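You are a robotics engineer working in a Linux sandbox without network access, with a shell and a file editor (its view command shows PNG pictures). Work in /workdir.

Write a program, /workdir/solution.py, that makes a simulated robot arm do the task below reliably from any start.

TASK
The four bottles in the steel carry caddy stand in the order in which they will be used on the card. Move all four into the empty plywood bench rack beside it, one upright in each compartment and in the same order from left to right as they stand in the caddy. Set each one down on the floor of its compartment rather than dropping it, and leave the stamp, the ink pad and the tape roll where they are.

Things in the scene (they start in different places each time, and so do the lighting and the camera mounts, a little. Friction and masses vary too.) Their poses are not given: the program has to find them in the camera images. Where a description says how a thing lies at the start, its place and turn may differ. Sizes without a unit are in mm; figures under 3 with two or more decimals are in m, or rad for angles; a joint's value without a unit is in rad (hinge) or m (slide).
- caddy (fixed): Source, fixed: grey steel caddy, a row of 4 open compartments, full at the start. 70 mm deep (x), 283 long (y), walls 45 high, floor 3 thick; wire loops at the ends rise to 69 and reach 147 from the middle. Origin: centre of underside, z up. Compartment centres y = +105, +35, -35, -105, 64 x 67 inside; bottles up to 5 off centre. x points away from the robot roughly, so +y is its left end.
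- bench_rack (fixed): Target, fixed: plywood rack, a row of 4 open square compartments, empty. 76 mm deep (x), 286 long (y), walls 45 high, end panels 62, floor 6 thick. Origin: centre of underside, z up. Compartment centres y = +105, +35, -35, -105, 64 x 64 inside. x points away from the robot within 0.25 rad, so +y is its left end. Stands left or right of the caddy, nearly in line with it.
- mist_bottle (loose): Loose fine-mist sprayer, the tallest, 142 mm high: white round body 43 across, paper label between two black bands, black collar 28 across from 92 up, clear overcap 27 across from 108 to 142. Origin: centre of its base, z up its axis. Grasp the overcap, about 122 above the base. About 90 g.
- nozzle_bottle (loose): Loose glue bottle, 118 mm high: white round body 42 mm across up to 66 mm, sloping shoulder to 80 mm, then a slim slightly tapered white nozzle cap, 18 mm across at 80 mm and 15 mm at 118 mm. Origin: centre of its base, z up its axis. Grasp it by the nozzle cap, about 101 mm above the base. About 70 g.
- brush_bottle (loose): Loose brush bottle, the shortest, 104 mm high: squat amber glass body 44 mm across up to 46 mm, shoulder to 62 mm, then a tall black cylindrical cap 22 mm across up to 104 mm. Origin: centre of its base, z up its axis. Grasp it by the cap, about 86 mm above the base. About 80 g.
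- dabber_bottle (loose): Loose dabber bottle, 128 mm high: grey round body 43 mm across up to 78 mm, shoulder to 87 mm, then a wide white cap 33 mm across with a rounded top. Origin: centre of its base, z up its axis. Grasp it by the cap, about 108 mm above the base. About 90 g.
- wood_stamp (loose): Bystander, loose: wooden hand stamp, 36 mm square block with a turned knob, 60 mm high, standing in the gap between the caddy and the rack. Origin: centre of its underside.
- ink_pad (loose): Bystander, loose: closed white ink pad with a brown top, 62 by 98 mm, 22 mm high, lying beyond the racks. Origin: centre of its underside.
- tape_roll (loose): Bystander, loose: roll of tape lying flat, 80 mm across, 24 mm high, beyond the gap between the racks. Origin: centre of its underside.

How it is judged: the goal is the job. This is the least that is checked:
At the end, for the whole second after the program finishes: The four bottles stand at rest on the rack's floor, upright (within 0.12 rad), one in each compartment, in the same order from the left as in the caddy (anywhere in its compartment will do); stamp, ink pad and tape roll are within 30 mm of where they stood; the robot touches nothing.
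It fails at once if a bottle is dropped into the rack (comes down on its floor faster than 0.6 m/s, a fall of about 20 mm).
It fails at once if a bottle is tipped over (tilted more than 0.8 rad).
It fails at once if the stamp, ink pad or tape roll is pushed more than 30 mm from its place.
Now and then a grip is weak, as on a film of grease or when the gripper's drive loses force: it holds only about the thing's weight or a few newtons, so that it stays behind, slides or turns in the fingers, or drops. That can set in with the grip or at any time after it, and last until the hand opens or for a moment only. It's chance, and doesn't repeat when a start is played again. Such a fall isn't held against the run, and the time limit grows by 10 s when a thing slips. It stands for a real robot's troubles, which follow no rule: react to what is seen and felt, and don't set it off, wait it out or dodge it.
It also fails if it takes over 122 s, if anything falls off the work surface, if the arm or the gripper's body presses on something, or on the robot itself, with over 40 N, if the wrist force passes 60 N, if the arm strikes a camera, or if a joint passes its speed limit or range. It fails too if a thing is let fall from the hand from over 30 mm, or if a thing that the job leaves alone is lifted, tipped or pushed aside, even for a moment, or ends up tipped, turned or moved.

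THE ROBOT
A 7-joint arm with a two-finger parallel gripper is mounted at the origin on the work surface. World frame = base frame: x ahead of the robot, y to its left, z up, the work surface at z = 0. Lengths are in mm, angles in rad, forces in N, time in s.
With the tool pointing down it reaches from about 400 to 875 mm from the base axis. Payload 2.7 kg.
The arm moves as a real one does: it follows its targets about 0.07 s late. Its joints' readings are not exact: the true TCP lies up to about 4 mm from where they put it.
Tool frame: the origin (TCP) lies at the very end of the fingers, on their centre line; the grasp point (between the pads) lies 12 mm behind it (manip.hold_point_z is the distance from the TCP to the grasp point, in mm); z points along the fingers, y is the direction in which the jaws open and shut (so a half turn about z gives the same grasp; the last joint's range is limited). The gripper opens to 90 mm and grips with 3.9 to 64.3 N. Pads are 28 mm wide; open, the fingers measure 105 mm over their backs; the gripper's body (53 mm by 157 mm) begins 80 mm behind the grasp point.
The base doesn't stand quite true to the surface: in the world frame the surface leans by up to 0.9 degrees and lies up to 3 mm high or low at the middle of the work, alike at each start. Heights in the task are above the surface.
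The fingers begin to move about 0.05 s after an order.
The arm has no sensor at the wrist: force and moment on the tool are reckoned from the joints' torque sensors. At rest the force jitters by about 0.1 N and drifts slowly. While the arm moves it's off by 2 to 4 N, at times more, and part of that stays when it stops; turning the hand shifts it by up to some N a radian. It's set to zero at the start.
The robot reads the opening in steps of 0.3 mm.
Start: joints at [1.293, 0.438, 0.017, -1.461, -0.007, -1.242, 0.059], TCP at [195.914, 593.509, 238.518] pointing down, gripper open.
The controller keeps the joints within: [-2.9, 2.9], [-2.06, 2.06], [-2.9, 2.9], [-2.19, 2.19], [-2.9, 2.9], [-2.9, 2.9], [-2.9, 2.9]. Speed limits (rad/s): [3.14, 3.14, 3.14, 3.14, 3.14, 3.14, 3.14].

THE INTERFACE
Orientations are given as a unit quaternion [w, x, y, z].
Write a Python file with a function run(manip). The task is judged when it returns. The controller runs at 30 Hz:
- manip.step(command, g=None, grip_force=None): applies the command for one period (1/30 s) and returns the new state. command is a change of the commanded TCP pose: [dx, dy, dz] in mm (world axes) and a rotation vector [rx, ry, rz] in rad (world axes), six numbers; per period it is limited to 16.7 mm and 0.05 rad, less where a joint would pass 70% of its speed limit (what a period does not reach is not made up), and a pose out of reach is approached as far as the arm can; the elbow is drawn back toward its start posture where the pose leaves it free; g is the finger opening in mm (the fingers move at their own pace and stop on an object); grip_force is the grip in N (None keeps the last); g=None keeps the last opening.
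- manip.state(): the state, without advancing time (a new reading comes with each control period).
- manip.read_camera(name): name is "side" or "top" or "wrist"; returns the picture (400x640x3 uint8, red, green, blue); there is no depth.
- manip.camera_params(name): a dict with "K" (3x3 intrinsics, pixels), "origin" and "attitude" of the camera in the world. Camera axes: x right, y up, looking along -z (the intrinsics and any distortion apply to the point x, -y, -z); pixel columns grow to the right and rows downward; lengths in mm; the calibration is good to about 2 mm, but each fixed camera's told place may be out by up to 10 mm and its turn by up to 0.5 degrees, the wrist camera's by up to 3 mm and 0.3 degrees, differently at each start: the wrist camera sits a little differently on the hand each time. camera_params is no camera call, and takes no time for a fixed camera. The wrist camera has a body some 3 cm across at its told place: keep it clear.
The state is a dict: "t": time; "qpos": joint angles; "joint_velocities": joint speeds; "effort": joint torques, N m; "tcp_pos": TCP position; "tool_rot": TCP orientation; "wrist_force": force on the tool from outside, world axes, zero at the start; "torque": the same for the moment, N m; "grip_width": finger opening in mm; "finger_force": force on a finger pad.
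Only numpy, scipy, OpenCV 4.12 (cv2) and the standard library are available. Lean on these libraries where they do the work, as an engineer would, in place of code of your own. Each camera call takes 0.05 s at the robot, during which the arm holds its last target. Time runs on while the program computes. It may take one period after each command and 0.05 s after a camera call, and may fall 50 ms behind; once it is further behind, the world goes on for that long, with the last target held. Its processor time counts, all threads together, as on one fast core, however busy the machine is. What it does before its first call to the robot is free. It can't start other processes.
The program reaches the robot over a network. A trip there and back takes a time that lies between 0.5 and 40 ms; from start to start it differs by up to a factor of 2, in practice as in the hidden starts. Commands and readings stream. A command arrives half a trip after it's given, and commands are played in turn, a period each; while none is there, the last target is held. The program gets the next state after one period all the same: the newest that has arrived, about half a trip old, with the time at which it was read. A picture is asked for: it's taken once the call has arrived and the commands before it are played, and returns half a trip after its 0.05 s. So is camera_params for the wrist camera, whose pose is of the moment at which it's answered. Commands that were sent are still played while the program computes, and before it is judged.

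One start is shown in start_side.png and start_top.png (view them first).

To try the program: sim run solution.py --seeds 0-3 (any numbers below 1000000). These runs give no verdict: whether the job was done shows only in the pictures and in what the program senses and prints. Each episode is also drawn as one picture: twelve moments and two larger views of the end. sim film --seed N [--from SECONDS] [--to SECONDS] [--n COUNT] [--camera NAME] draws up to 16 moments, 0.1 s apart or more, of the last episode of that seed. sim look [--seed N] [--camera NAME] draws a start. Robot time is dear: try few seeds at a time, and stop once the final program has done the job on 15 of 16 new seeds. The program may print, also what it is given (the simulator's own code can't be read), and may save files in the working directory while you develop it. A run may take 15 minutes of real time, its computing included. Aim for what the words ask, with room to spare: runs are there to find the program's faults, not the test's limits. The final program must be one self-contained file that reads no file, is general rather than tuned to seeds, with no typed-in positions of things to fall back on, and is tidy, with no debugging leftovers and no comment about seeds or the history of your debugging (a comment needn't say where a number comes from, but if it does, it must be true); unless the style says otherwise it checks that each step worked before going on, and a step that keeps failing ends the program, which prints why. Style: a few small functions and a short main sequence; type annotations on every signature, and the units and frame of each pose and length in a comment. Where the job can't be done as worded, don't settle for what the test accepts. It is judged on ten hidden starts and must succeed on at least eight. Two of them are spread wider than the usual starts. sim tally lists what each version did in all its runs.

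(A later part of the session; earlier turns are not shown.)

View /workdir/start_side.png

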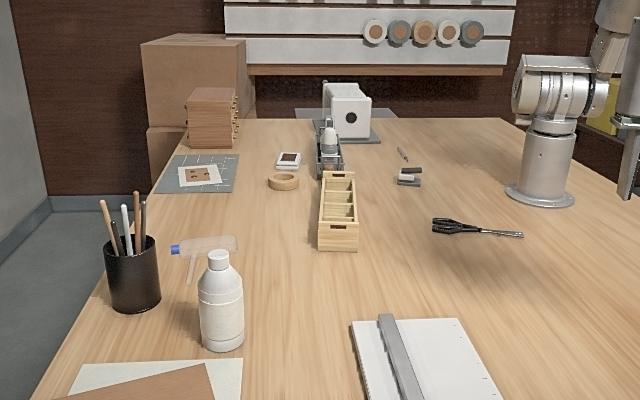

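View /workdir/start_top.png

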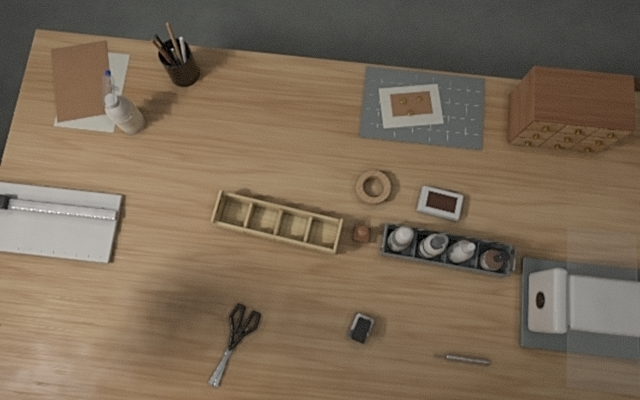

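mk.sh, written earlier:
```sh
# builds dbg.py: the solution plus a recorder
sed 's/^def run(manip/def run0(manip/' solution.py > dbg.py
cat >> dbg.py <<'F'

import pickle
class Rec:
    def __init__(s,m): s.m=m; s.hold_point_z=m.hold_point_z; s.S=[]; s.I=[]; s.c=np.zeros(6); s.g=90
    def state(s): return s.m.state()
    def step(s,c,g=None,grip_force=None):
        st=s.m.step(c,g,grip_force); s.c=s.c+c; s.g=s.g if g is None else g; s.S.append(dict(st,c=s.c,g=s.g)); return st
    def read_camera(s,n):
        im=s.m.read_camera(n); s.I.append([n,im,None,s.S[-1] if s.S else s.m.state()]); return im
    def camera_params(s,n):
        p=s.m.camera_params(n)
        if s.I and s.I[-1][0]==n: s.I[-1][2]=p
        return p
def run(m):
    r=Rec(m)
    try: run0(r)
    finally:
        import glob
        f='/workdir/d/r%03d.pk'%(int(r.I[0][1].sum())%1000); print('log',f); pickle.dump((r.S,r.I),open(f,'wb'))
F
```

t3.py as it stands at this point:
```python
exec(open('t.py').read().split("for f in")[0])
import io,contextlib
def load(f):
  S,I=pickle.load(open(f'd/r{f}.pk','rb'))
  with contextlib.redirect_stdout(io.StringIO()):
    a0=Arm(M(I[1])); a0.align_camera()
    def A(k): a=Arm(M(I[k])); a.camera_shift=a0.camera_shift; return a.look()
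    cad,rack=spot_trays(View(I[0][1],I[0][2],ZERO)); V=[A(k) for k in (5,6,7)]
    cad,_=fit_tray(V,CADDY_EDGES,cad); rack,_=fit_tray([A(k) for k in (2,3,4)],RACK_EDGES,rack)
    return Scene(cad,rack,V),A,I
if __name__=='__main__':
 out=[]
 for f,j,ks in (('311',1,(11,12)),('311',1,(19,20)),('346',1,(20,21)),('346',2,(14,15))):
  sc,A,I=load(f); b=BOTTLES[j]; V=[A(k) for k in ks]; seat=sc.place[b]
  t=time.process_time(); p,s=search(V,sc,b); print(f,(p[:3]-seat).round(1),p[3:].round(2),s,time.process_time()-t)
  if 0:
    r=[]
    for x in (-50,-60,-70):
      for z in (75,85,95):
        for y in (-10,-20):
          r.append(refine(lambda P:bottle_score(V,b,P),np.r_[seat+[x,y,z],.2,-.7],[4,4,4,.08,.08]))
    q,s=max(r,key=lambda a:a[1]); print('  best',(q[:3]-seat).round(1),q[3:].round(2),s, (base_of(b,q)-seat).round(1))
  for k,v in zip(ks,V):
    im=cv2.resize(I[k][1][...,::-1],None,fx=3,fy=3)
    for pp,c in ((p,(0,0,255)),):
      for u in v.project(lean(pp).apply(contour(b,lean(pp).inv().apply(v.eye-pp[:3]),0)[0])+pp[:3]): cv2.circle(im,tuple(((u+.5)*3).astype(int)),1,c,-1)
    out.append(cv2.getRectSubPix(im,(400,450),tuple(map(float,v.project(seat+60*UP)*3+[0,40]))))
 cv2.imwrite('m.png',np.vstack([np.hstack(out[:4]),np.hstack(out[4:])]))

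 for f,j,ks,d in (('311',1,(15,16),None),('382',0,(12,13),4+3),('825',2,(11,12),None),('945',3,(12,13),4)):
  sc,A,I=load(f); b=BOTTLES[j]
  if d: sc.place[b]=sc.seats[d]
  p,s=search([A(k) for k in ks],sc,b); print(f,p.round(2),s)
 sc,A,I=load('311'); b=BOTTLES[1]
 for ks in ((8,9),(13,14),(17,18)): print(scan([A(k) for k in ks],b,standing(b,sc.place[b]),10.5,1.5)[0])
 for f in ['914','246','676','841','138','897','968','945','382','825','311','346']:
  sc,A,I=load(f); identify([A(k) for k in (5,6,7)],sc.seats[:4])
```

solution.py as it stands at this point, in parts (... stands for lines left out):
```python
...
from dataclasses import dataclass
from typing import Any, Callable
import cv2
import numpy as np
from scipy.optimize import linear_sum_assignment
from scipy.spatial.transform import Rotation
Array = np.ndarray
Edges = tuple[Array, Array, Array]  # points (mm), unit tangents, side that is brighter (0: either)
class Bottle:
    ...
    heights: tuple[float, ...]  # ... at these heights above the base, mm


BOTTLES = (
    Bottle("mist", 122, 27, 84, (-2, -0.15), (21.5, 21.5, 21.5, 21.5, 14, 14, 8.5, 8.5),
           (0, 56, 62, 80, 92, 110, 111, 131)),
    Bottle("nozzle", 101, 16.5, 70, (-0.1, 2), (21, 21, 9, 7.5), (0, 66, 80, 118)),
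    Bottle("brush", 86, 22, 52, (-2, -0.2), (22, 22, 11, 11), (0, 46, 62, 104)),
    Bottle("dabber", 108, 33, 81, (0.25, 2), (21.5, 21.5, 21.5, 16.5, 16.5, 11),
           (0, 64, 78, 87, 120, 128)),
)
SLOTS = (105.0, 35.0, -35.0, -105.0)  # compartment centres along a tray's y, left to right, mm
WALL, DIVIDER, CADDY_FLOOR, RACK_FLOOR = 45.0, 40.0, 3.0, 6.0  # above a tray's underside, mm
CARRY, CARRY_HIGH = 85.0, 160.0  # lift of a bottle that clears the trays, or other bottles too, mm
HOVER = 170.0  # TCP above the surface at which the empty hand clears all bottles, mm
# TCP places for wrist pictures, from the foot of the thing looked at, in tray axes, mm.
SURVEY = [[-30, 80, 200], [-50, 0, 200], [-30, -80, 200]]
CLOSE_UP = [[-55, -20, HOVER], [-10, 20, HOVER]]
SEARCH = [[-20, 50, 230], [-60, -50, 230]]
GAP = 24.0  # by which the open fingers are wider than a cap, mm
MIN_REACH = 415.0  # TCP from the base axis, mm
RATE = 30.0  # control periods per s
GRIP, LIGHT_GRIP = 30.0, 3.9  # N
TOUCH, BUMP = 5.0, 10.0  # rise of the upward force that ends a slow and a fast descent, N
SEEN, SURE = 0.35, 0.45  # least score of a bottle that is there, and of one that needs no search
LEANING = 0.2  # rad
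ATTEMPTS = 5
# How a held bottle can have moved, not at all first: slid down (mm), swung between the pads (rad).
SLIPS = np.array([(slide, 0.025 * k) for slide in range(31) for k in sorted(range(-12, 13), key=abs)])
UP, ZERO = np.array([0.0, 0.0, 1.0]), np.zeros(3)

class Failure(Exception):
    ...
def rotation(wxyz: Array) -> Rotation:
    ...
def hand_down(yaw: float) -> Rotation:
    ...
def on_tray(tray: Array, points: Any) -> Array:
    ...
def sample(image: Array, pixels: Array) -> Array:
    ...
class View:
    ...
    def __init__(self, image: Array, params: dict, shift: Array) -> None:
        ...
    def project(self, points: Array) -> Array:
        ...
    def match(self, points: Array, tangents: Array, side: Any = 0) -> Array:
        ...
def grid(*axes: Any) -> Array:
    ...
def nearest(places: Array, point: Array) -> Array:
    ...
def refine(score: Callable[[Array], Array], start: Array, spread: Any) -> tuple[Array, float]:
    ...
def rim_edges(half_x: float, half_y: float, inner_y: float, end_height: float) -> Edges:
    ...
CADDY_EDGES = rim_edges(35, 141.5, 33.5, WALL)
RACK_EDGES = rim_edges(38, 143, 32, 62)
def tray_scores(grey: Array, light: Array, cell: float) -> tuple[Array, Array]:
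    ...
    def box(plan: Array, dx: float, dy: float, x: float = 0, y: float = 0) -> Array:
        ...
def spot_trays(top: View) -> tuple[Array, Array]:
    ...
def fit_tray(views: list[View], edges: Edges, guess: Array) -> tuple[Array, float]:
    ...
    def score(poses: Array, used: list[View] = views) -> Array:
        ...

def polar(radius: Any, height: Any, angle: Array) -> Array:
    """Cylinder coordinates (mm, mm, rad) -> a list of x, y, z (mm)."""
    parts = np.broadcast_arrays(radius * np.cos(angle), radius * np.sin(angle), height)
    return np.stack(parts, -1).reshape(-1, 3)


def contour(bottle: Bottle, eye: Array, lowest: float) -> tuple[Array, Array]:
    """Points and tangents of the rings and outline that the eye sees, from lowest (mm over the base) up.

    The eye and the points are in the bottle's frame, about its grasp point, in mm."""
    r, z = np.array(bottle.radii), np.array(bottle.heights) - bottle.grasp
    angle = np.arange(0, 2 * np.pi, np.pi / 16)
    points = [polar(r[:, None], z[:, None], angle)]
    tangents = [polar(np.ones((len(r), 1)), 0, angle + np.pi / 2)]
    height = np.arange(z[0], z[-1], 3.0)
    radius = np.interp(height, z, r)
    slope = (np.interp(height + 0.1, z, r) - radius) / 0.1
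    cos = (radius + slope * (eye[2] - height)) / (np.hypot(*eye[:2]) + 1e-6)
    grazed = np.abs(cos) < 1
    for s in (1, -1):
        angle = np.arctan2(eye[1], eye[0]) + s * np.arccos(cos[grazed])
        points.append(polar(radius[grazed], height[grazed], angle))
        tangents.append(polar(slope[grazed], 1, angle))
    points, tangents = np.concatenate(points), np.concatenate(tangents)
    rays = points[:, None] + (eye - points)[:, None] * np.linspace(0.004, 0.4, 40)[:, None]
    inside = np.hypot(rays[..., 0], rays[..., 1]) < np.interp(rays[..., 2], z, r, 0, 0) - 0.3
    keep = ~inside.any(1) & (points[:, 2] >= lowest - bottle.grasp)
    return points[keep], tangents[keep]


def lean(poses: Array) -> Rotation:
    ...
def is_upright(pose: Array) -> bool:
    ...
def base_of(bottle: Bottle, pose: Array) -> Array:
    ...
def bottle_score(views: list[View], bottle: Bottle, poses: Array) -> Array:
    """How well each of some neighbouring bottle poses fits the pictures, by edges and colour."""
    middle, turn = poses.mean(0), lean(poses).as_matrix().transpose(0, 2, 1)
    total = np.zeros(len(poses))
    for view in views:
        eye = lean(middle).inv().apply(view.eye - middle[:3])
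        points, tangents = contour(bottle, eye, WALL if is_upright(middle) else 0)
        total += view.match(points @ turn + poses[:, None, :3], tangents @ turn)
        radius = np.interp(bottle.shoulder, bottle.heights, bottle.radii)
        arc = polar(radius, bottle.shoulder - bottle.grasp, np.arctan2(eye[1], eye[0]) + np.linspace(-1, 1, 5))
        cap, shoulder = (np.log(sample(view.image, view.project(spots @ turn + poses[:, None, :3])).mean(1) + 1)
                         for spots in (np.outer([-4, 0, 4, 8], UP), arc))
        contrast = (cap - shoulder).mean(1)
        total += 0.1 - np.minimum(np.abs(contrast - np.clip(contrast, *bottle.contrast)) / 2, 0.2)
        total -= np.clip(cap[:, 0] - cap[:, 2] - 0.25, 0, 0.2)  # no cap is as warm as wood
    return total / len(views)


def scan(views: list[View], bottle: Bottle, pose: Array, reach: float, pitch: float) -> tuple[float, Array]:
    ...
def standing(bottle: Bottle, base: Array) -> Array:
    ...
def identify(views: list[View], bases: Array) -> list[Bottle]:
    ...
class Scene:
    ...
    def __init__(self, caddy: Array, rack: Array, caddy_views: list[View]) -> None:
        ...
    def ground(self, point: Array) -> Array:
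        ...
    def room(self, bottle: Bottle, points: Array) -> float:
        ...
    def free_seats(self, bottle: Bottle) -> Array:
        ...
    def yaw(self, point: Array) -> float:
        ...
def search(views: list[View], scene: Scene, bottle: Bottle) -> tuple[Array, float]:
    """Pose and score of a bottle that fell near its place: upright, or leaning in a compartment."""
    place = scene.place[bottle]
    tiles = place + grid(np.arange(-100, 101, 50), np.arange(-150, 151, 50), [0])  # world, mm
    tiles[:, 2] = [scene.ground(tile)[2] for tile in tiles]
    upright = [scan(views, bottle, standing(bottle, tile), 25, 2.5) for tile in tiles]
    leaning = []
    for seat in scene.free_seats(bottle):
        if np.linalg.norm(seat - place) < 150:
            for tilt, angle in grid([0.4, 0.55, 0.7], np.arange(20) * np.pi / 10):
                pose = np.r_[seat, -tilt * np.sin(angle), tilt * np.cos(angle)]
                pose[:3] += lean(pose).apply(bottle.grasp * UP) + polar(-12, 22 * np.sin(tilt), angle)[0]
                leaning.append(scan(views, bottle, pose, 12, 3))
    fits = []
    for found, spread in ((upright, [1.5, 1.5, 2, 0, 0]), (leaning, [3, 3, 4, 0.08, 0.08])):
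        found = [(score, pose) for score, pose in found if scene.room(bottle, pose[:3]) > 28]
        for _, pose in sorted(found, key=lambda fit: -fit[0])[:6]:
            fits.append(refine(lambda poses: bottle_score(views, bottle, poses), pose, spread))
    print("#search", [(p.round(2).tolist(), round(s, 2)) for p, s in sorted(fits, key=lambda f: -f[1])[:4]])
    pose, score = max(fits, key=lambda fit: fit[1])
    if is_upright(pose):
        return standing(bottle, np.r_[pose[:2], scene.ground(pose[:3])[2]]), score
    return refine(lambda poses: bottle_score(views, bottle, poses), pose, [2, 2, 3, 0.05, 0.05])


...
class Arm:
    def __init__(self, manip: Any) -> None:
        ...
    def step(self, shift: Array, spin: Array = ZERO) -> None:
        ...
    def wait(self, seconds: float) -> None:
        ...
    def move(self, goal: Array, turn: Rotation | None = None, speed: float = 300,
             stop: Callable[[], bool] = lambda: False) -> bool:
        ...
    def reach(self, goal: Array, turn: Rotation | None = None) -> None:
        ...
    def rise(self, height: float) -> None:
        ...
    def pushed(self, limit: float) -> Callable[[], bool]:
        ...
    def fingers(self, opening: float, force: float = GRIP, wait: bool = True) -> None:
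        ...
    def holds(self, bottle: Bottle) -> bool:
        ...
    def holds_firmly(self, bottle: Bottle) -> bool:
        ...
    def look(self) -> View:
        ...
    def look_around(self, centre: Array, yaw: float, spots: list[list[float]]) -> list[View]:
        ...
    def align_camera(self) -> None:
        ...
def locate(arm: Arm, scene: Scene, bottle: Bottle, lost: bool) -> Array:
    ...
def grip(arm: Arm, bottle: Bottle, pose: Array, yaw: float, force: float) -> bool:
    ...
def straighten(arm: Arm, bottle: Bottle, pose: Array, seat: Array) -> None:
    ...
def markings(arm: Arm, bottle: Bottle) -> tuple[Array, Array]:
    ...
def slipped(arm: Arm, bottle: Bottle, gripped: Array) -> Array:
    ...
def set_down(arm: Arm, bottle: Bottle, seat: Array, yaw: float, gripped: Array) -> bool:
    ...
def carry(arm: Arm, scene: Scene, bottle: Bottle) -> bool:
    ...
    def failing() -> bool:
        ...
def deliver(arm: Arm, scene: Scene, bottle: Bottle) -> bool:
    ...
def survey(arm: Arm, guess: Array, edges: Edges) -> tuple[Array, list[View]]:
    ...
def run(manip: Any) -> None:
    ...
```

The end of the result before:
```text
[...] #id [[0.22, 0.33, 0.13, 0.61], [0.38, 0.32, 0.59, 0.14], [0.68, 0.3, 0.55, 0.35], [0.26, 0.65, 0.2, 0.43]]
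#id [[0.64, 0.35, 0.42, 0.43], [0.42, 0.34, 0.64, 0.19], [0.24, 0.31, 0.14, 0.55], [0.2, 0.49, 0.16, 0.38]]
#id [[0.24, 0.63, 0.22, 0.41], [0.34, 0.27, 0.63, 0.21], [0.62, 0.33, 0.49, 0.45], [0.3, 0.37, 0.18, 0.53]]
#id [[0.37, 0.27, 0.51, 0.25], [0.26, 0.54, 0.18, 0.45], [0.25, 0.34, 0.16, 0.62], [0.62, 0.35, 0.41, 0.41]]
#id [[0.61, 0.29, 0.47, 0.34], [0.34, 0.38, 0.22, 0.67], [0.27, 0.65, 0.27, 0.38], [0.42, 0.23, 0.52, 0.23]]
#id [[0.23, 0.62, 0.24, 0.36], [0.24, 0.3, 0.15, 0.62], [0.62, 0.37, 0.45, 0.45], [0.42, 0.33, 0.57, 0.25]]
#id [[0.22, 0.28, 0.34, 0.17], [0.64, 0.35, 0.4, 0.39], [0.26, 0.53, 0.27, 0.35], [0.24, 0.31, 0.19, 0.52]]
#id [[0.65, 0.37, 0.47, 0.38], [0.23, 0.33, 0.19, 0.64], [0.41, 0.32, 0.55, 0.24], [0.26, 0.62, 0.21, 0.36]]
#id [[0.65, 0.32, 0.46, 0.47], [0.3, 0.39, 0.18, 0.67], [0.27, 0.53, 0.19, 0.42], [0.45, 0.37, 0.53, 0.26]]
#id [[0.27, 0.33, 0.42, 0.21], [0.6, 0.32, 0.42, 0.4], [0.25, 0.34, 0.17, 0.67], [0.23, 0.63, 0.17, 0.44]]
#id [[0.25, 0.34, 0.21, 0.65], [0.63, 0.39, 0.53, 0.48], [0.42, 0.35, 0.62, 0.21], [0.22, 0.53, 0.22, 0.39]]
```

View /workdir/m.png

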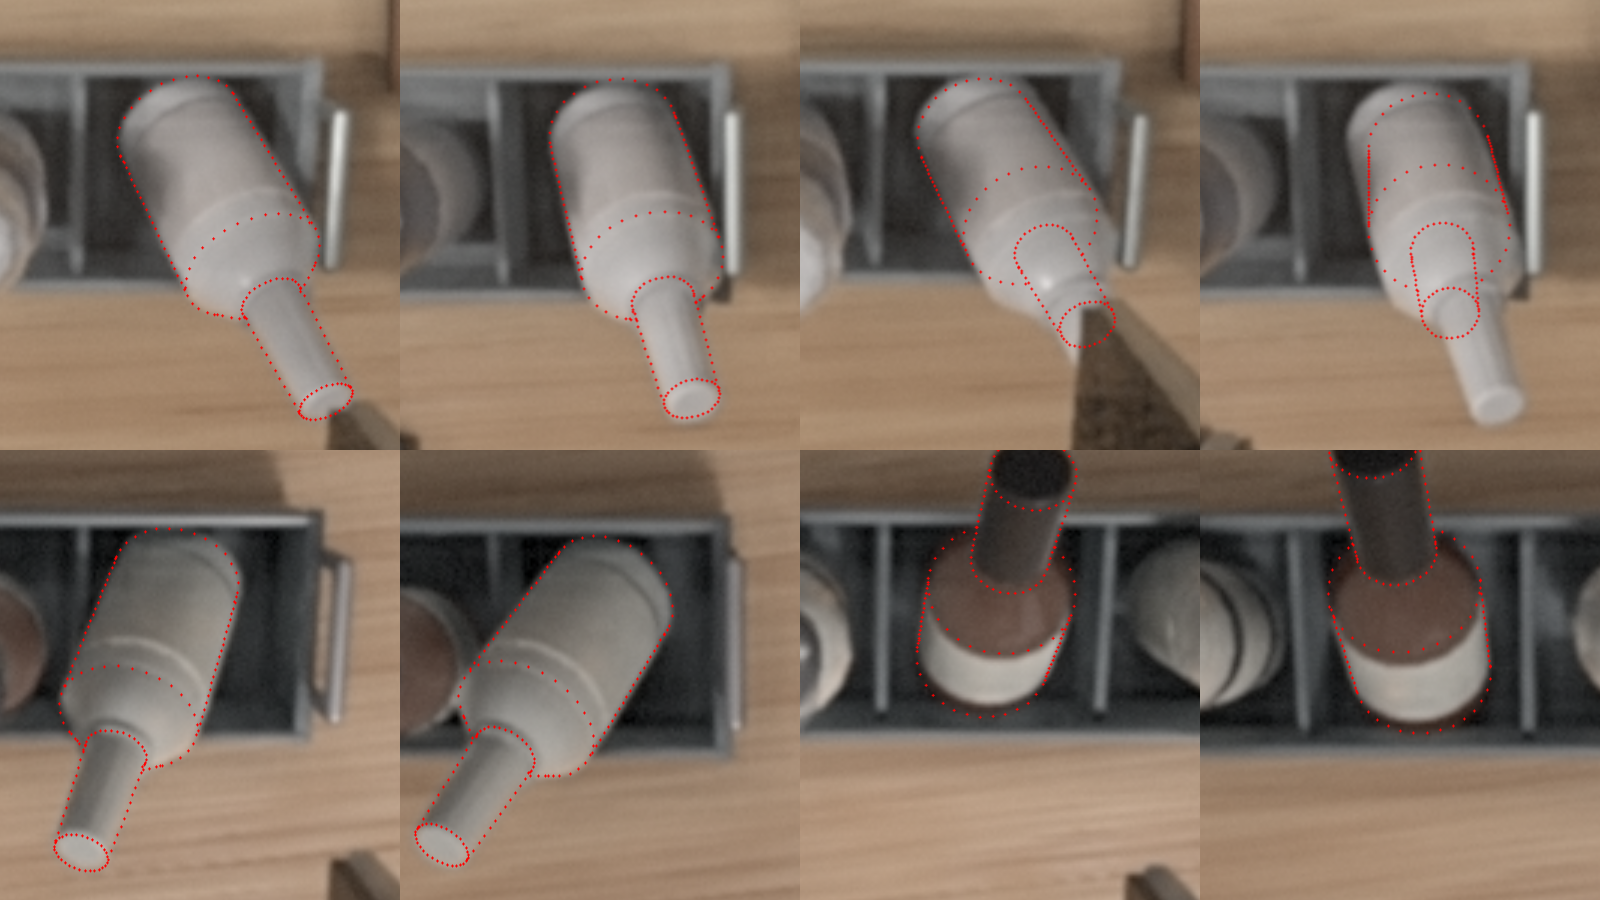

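```bash
cd /workdir; cat > t4.py <<'E'
from t3 import *
import solution as so, dataclasses as dc
D={f:load(f) for f in ['914','246','676','841','138','897','968','945','382','825','311','346']}
c0=so.contour
b0=BOTTLES[2]
for name,b,low in (('now',b0,45),('l30',b0,30),('l15',b0,15),('l0',b0,0),('r40',dc.replace(b0,radii=(22,22,22,11,11),heights=(0,41,46,62,104)),30),('r43',dc.replace(b0,radii=(22,22,11,11),heights=(0,42,62,104)),30),('nocon',dc.replace(b0,contrast=(-2,0)),45)):
    so.contour=lambda bb,e,l:c0(bb,e,low); r=[];w=[]
    for f,(sc,A,I) in D.items():
        V=[A(k) for k in (5,6,7)]; x=[]
        for o,base in sc.place.items():
            vs=sorted(V,key=lambda v:np.linalg.norm(v.eye-base))[:2]; s=scan(vs,b,standing(b,base),9,1.5)[0]
            (r if o==b0 else x).append(s)
        w.append(max(x))
    print(name,np.round(r,2),np.round(w,2))
so.contour=c0
sc,A,I=D['945']; base=sc.place[b0]; out=[]
vs=[A(5),A(6)]; p=scan(vs,b0,standing(b0,base),12,1)[1]; print(p[:3]-base)
for k in (5,6,7):
    v=A(k); im=cv2.resize(I[k][1][...,::-1],None,fx=5,fy=5)
    for u in v.project(contour(b0,v.eye-p[:3],45)[0]+p[:3]): cv2.circle(im,tuple(((u+.5)*5).astype(int)),1,(0,0,255),-1)
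    out.append(cv2.getRectSubPix(im,(500,400),tuple(map(float,v.project(base+70*UP)*5))))
cv2.imwrite('m.png',np.hstack(out))
E
python3 t4.py
```

View /workdir/m.png

```text
now [0.58 0.59 0.64 0.63 0.51 0.52 0.57 0.34 0.55 0.53 0.42 0.62] [0.42 0.55 0.42 0.49 0.41 0.47 0.45 0.4  0.47 0.46 0.42 0.53]
l30 [0.59 0.59 0.66 0.64 0.53 0.56 0.58 0.36 0.57 0.54 0.43 0.64] [0.45 0.58 0.45 0.5  0.4  0.49 0.46 0.4  0.48 0.47 0.43 0.53]
l15 [0.6  0.6  0.67 0.64 0.54 0.59 0.59 0.39 0.59 0.57 0.45 0.66] [0.47 0.59 0.46 0.52 0.4  0.51 0.48 0.42 0.47 0.5  0.45 0.53]
l0 [0.63 0.63 0.68 0.67 0.58 0.65 0.63 0.42 0.63 0.59 0.46 0.68] [0.48 0.6  0.48 0.55 0.44 0.55 0.5  0.45 0.53 0.55 0.47 0.56]
r40 [0.6  0.6  0.67 0.64 0.56 0.58 0.59 0.38 0.59 0.56 0.46 0.65] [0.47 0.59 0.46 0.51 0.42 0.51 0.47 0.42 0.49 0.5  0.45 0.54]
r43 [0.6  0.58 0.66 0.65 0.52 0.57 0.58 0.36 0.58 0.56 0.44 0.65] [0.44 0.56 0.47 0.5  0.42 0.48 0.46 0.41 0.46 0.45 0.42 0.54]
nocon [0.58 0.59 0.64 0.63 0.51 0.52 0.57 0.39 0.55 0.53 0.46 0.62] [0.46 0.55 0.47 0.49 0.44 0.47 0.48 0.42 0.49 0.46 0.43 0.54]
[ 5.  3. 86.]
```

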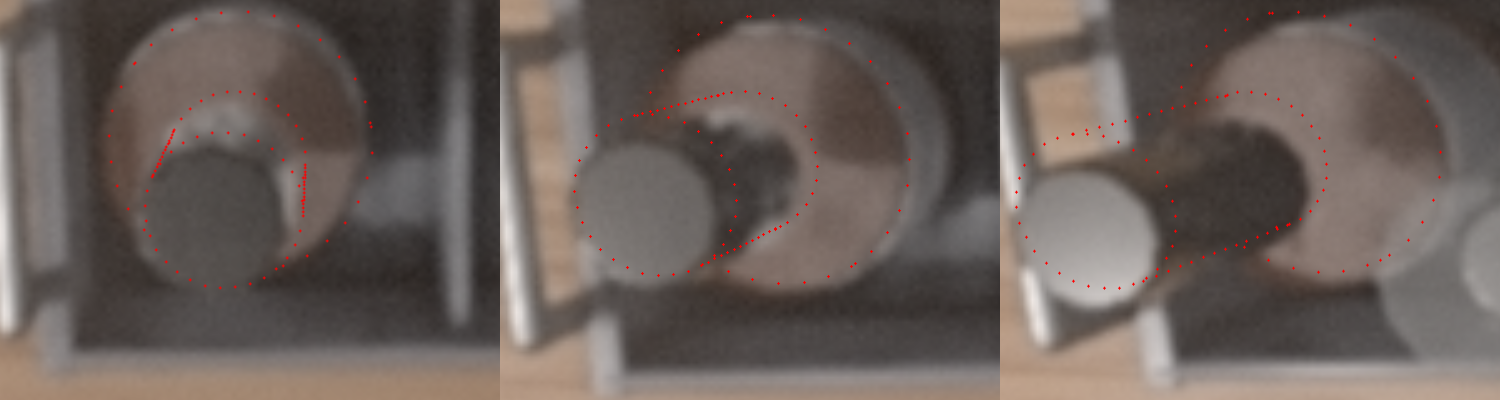

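```bash
cd /workdir; cat > t4.py <<'E'
from t3 import *
import solution as so, dataclasses as dc
D={}
for f in ['914','246','676','841','138','897','968','945','382','825','311','346']:
    sc,A,I=load(f); V=[A(k) for k in (5,6,7)]
    D[f]={o.name:(base,sorted(V,key=lambda v:np.linalg.norm(v.eye-base))[:2]) for o,base in sc.place.items()}
c0=so.contour
def ev(b,n=None): return np.array([scan(d[n or b.name][1],b,standing(b,d[n or b.name][0]),8,1)[0] for d in D.values()])
for low in (45,0):
    so.contour=lambda bb,e,l:c0(bb,e,low)
    for b in BOTTLES: r=ev(b); print(low,b.name,r.mean().round(2),r.min().round(2),[ev(b,o.name).mean().round(2).item() for o in BOTTLES])
b=BOTTLES[2]; x=[22,46,11,62,11,104]
mk=lambda x:dc.replace(b,radii=(x[0],x[0],x[2],x[4]),heights=(0,x[1],x[3],x[5]))
for it in range(2):
  for i,st in ((4,.5),(2,.5),(3,3),(0,.5),(1,3)):
    c=[[*x[:i],x[i]+k*st,*x[i+1:]] for k in (-2,-1,0,1)]; x=max(c,key=lambda x:ev(mk(x)).mean())
  print(x,ev(mk(x)).round(2))
E
python3 t4.py
```

```text
45 mist 0.65 0.61 [0.65, 0.25, 0.38, 0.26]
45 nozzle 0.59 0.5 [0.35, 0.59, 0.31, 0.34]
45 brush 0.55 0.34 [0.46, 0.22, 0.55, 0.18]
45 dabber 0.63 0.53 [0.42, 0.4, 0.2, 0.63]
0 mist 0.67 0.6 [0.67, 0.31, 0.42, 0.31]
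0 nozzle 0.66 0.58 [0.42, 0.66, 0.37, 0.43]
0 brush 0.61 0.43 [0.52, 0.34, 0.61, 0.28]
0 dabber 0.67 0.58 [0.44, 0.48, 0.23, 0.67]
[22.5, 40, 10.0, 65, 10.5, 104] [0.66 0.65 0.7  0.76 0.67 0.69 0.72 0.5  0.67 0.64 0.52 0.71]
[22.5, 37, 9.0, 68, 10.5, 104] [0.64 0.65 0.75 0.79 0.71 0.69 0.73 0.53 0.71 0.66 0.56 0.74]
```

```bash
cd /workdir; python3 - <<'E'
s=open('solution.py').read()
def R(a,b):
    global s
    assert a in s,a
    s=s.replace(a,b)
R("(22, 22, 11, 11), (0, 46, 62, 104)","(22, 22, 10, 10.5), (0, 42, 65, 104)")
R("eye: Array, lowest: float)","eye: Array)")
R("that the eye sees, from lowest (mm over the base) up.","that the eye sees.")
R("    keep = ~inside.any(1) & (points[:, 2] >= lowest - bottle.grasp)\n","    keep = ~inside.any(1)\n")
R("contour(bottle, eye, WALL if is_upright(middle) else 0)","contour(bottle, eye)")
R("SEARCH = [[-20, 50, 230], [-60, -50, 230]]","SEARCH = [[-30, 50, 240], [-70, 0, 240], [-40, -50, 240]]")
R("SEEN, SURE = 0.35, 0.45","SEEN, SURE = 0.38, 0.47")
R("scan(views, bottle, standing(bottle, tile), 25, 2.5)","scan(views[::2], bottle, standing(bottle, tile), 25, 2.5)")
R("scan(views, bottle, pose, 12, 3)","scan(views[:2], bottle, pose, 12, 3)")
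open('solution.py','w').write(s)
t=open('t3.py').read().replace("pp[:3]),0)[0]","pp[:3]))[0]")
t=t.replace("V=[A(k) for k in ks]; seat","V=[A(k) for k in ks+ks[1:]]; seat").replace("search([A(k) for k in ks]","search([A(k) for k in ks+ks[1:]]")
open('t3.py','w').write(t)
E
python3 t3.py | grep -v '^#search' | cut -c1-230; sh mk.sh "{1:(50,2),4:(230,2)}"; sim run dbg.py --seeds 13,9 | cut -c1-200
```

```text
311 [-42.6 -21.8  95.8] [ 0.23 -0.57] 0.6391480254748547 2.4175793989999996
311 [-21.7 -15.   97. ] [ 0.15 -0.3 ] 0.4523216948441406 2.4327021799999997
346 [-38.5  36.4  94.7] [-0.37 -0.52] 0.6638032986487318 2.342698689999999
346 [36.9 -4.2 87.2] [0.06 0.63] 0.7334370286569575 2.1346569419999994
311 [412.28  52.42 100.18   0.23  -0.57] 0.6367431003731542
382 [513.44  41.19 126.6    0.     0.  ] 0.6345586413576736
825 [507.87 157.33  89.13   0.     0.  ] 0.678939159070482
945 [ 558.02 -105.53   96.85    0.32    0.18] 0.29422731433630167
0.693289822001341
0.40154357401897667
0.4388766816690548
#id [[0.28, 0.63, 0.3, 0.5], [0.28, 0.41, 0.29, 0.65], [0.66, 0.44, 0.46, 0.46], [0.43, 0.37, 0.65, 0.28]]
#id [[0.3, 0.42, 0.22, 0.67], [0.44, 0.39, 0.61, 0.22], [0.69, 0.36, 0.54, 0.38], [0.29, 0.7, 0.32, 0.48]]
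#id [[0.67, 0.42, 0.47, 0.42], [0.47, 0.4, 0.69, 0.27], [0.28, 0.4, 0.22, 0.59], [0.25, 0.57, 0.3, 0.45]]
#id [[0.32, 0.69, 0.34, 0.5], [0.41, 0.33, 0.71, 0.21], [0.66, 0.38, 0.53, 0.46], [0.34, 0.45, 0.28, 0.58]]
#id [[0.4, 0.35, 0.66, 0.23], [0.33, 0.64, 0.3, 0.55], [0.3, 0.44, 0.25, 0.67], [0.65, 0.45, 0.44, 0.41]]
#id [[0.65, 0.31, 0.52, 0.37], [0.38, 0.49, 0.32, 0.73], [0.36, 0.74, 0.45, 0.47], [0.48, 0.29, 0.67, 0.25]]
#id [[0.29, 0.7, 0.35, 0.47], [0.28, 0.4, 0.25, 0.65], [0.64, 0.47, 0.5, 0.49], [0.42, 0.37, 0.7, 0.26]]
#id [[0.28, 0.35, 0.46, 0.24], [0.67, 0.45, 0.43, 0.43], [0.34, 0.62, 0.43, 0.44], [0.29, 0.4, 0.32, 0.57]]
#id [[0.69, 0.44, 0.5, 0.42], [0.28, 0.39, 0.22, 0.68], [0.45, 0.39, 0.64, 0.23], [0.31, 0.71, 0.34, 0.47]]
#id [[0.69, 0.41, 0.52, 0.47], [0.35, 0.44, 0.29, 0.71], [0.34, 0.6, 0.32, 0.47], [0.47, 0.4, 0.6, 0.24]]
#id [[0.3, 0.35, 0.52, 0.26], [0.59, 0.33, 0.45, 0.37], [0.29, 0.42, 0.25, 0.7], [0.3, 0.65, 0.27, 0.45]]
#id [[0.29, 0.45, 0.26, 0.7], [0.65, 0.49, 0.53, 0.49], [0.47, 0.42, 0.69, 0.27], [0.26, 0.6, 0.35, 0.48]]
seed 13: ran (71.23 s, 7.81 s of it while the program computed)
  peaks (forces smoothed over 0.04 s; joint_speed as a share of its limit): {'wrist_N': 16.13, 'joint_speed': 0.22}
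  printed:
    #cam [ 0.25 -3.    0.  ] 0.58
    #tray [-13.72 -12.8    0.97   0.02] [ 461.58 -207.36    0.97   -0.13] 0.8
    #tray [-10.79 -16.03   3.14   0.01] [460.65 179.23   3.14  -0.05] 0.57
    #id [[0.29, 0.35, 0.52, 0.26], [0.6, 0.34, 0.46, 0.37], [0.3, 0.42, 0.24, 0.7], [0.31, 0.66, 0.28, 0.45]]
    #loc nozzle [-1.1  1.3] 0.69 15.2
    INJECT 18.6
    The grip on the nozzle bottle gave in the lift.
    Searching for the nozzle bottle.
    #search [([453.47, 62.46, 108.64, 0.0, 0.0], 0.69), ([453.42, 62.46, 107.99, 0.0, 0.0], 0.69), ([452.35, 62.12, 106.45, 0.02, -0.02], 0.62), ([450.83, 60.67, 108.78, 0.03, -0.04], 0.56)]
    #hand 0.0 0.0 0.81 0.81 30
    #hand 0.0 0.0 0.7 0.7 30
    #touch [0.3 0.3 0.8] 33.5
    #loc nozzle [0.2 0.4] 0.65 36.9
    The nozzle bottle stands in the rack, 0.5 mm off centre.
    #loc dabber [-2.5  2.5] 0.7 40.5
    #hand 0.0 0.0 0.82 0.82 30
    #hand 1.0 0.0 0.75 0.71 30
    #touch [0.5 0.4 0.9] 48.9
    #loc dabber [0.8 1. ] 0.65 52.3
    The dabber bottle stands in the rack, 1.2 mm off centre.
    #loc mist [ 5.  -3.9] 0.7 55.9
    #hand 0.0 0.0 0.93 0.93 30
    INJECT 60.8
    The grip on the mist bottle gave on the way.
    Searching for the mist bottle.
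    #search [([475.54, 51.13, 121.29, 0.0, 0.0], 0.29), ([445.35, 19.94, 142.28, 0.0, 0.0], 0.25), ([448.68, 22.51, 128.49, 0.0, 0.0], 0.23), ([448.84, 22.51, 128.5, 0.0, 0.0], 0.23)]
    Stopped: the mist bottle is not seen standing or leaning; it may have fallen over
    log /workdir/d/r311.pk
seed 9: ran (73.04 s, 8.68 s of it while the program computed)
  peaks (forces smoothed over 0.04 s; joint_speed as a share of its limit): {'wrist_N': 16.93, 'joint_speed': 0.2}
  printed:
    #cam [ 0.25 -2.75  0.  ] 0.58
    #tray [-9.95 -9.15  0.38  0.02] [ 571.07 -187.09    0.38    0.14] 0.83
    #tray [-7.86 -7.04  0.75  0.01] [559.73 198.19   0.75   0.07] 0.65
    #id [[0.28, 0.35, 0.46, 0.23], [0.67, 0.46, 0.44, 0.43], [0.35, 0.61, 0.43, 0.44], [0.29, 0.39, 0.31, 0.57]]
    #loc dabber [ 1.6 -2.1] 0.7 15.5
    INJECT 19.0
    The grip on the dabber bottle gave in the lift.
    Searching for the dabber bottle.
    #search [([563.31, 100.18, 114.22, 0.0, 0.0], 0.7), ([562.65, 100.66, 110.78, -0.01, -0.02], 0.68), ([561.56, 101.4, 109.78, -0.04, -0.06], 0.57), ([561.3, 101.83, 107.84, -0.06, -0.06], 0.57)]
    #hand 0.0 0.0 0.72 0.72 30
    #hand 0.0 0.0 0.63 0.63 30
    #touch [ 0.4  0.3 -1. ] 34.9
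    #loc dabber [0.4 0.6] 0.6 38.3
    The dabber bottle stands in the rack, 0.7 mm off centre.
    #loc nozzle [-3.8 -0.7] 0.64 42.1
    #hand 0.0 0.0 0.88 0.88 30
    #hand 0.0 0.0 0.73 0.73 30
    #touch [ 0.2  0.3 -0.8] 50.7
    #loc nozzle [0.7 0.3] 0.58 54.0
    The nozzle bottle stands in the rack, 0.8 mm off centre.
    #loc mist [3.5 2.3] 0.68 57.8
    #hand 0.0 0.0 0.93 0.93 30
    INJECT 62.7
    The grip on the mist bottle gave on the way.
    Searching for the mist bottle.
    #search [([559.73, -152.15, 115.5, 0.51, 0.1], 0.37), ([563.57, -133.98, 117.69, 0.65, 0.17], 0.31), ([562.3, -128.45, 124.9, 0.57, 0.15], 0.3), ([561.72, -129.02, 128.61, 0.58, 0.14], 0.3)]
    Stopped: the mist bottle is not seen standing or leaning; it may have fallen over
    log /workdir/d/r945.pk
seed 9 drawn, picture: /workdir/pics/film_19_9.png
seed 13 drawn, picture: /workdir/pics/film_19_13.png
2 run
```

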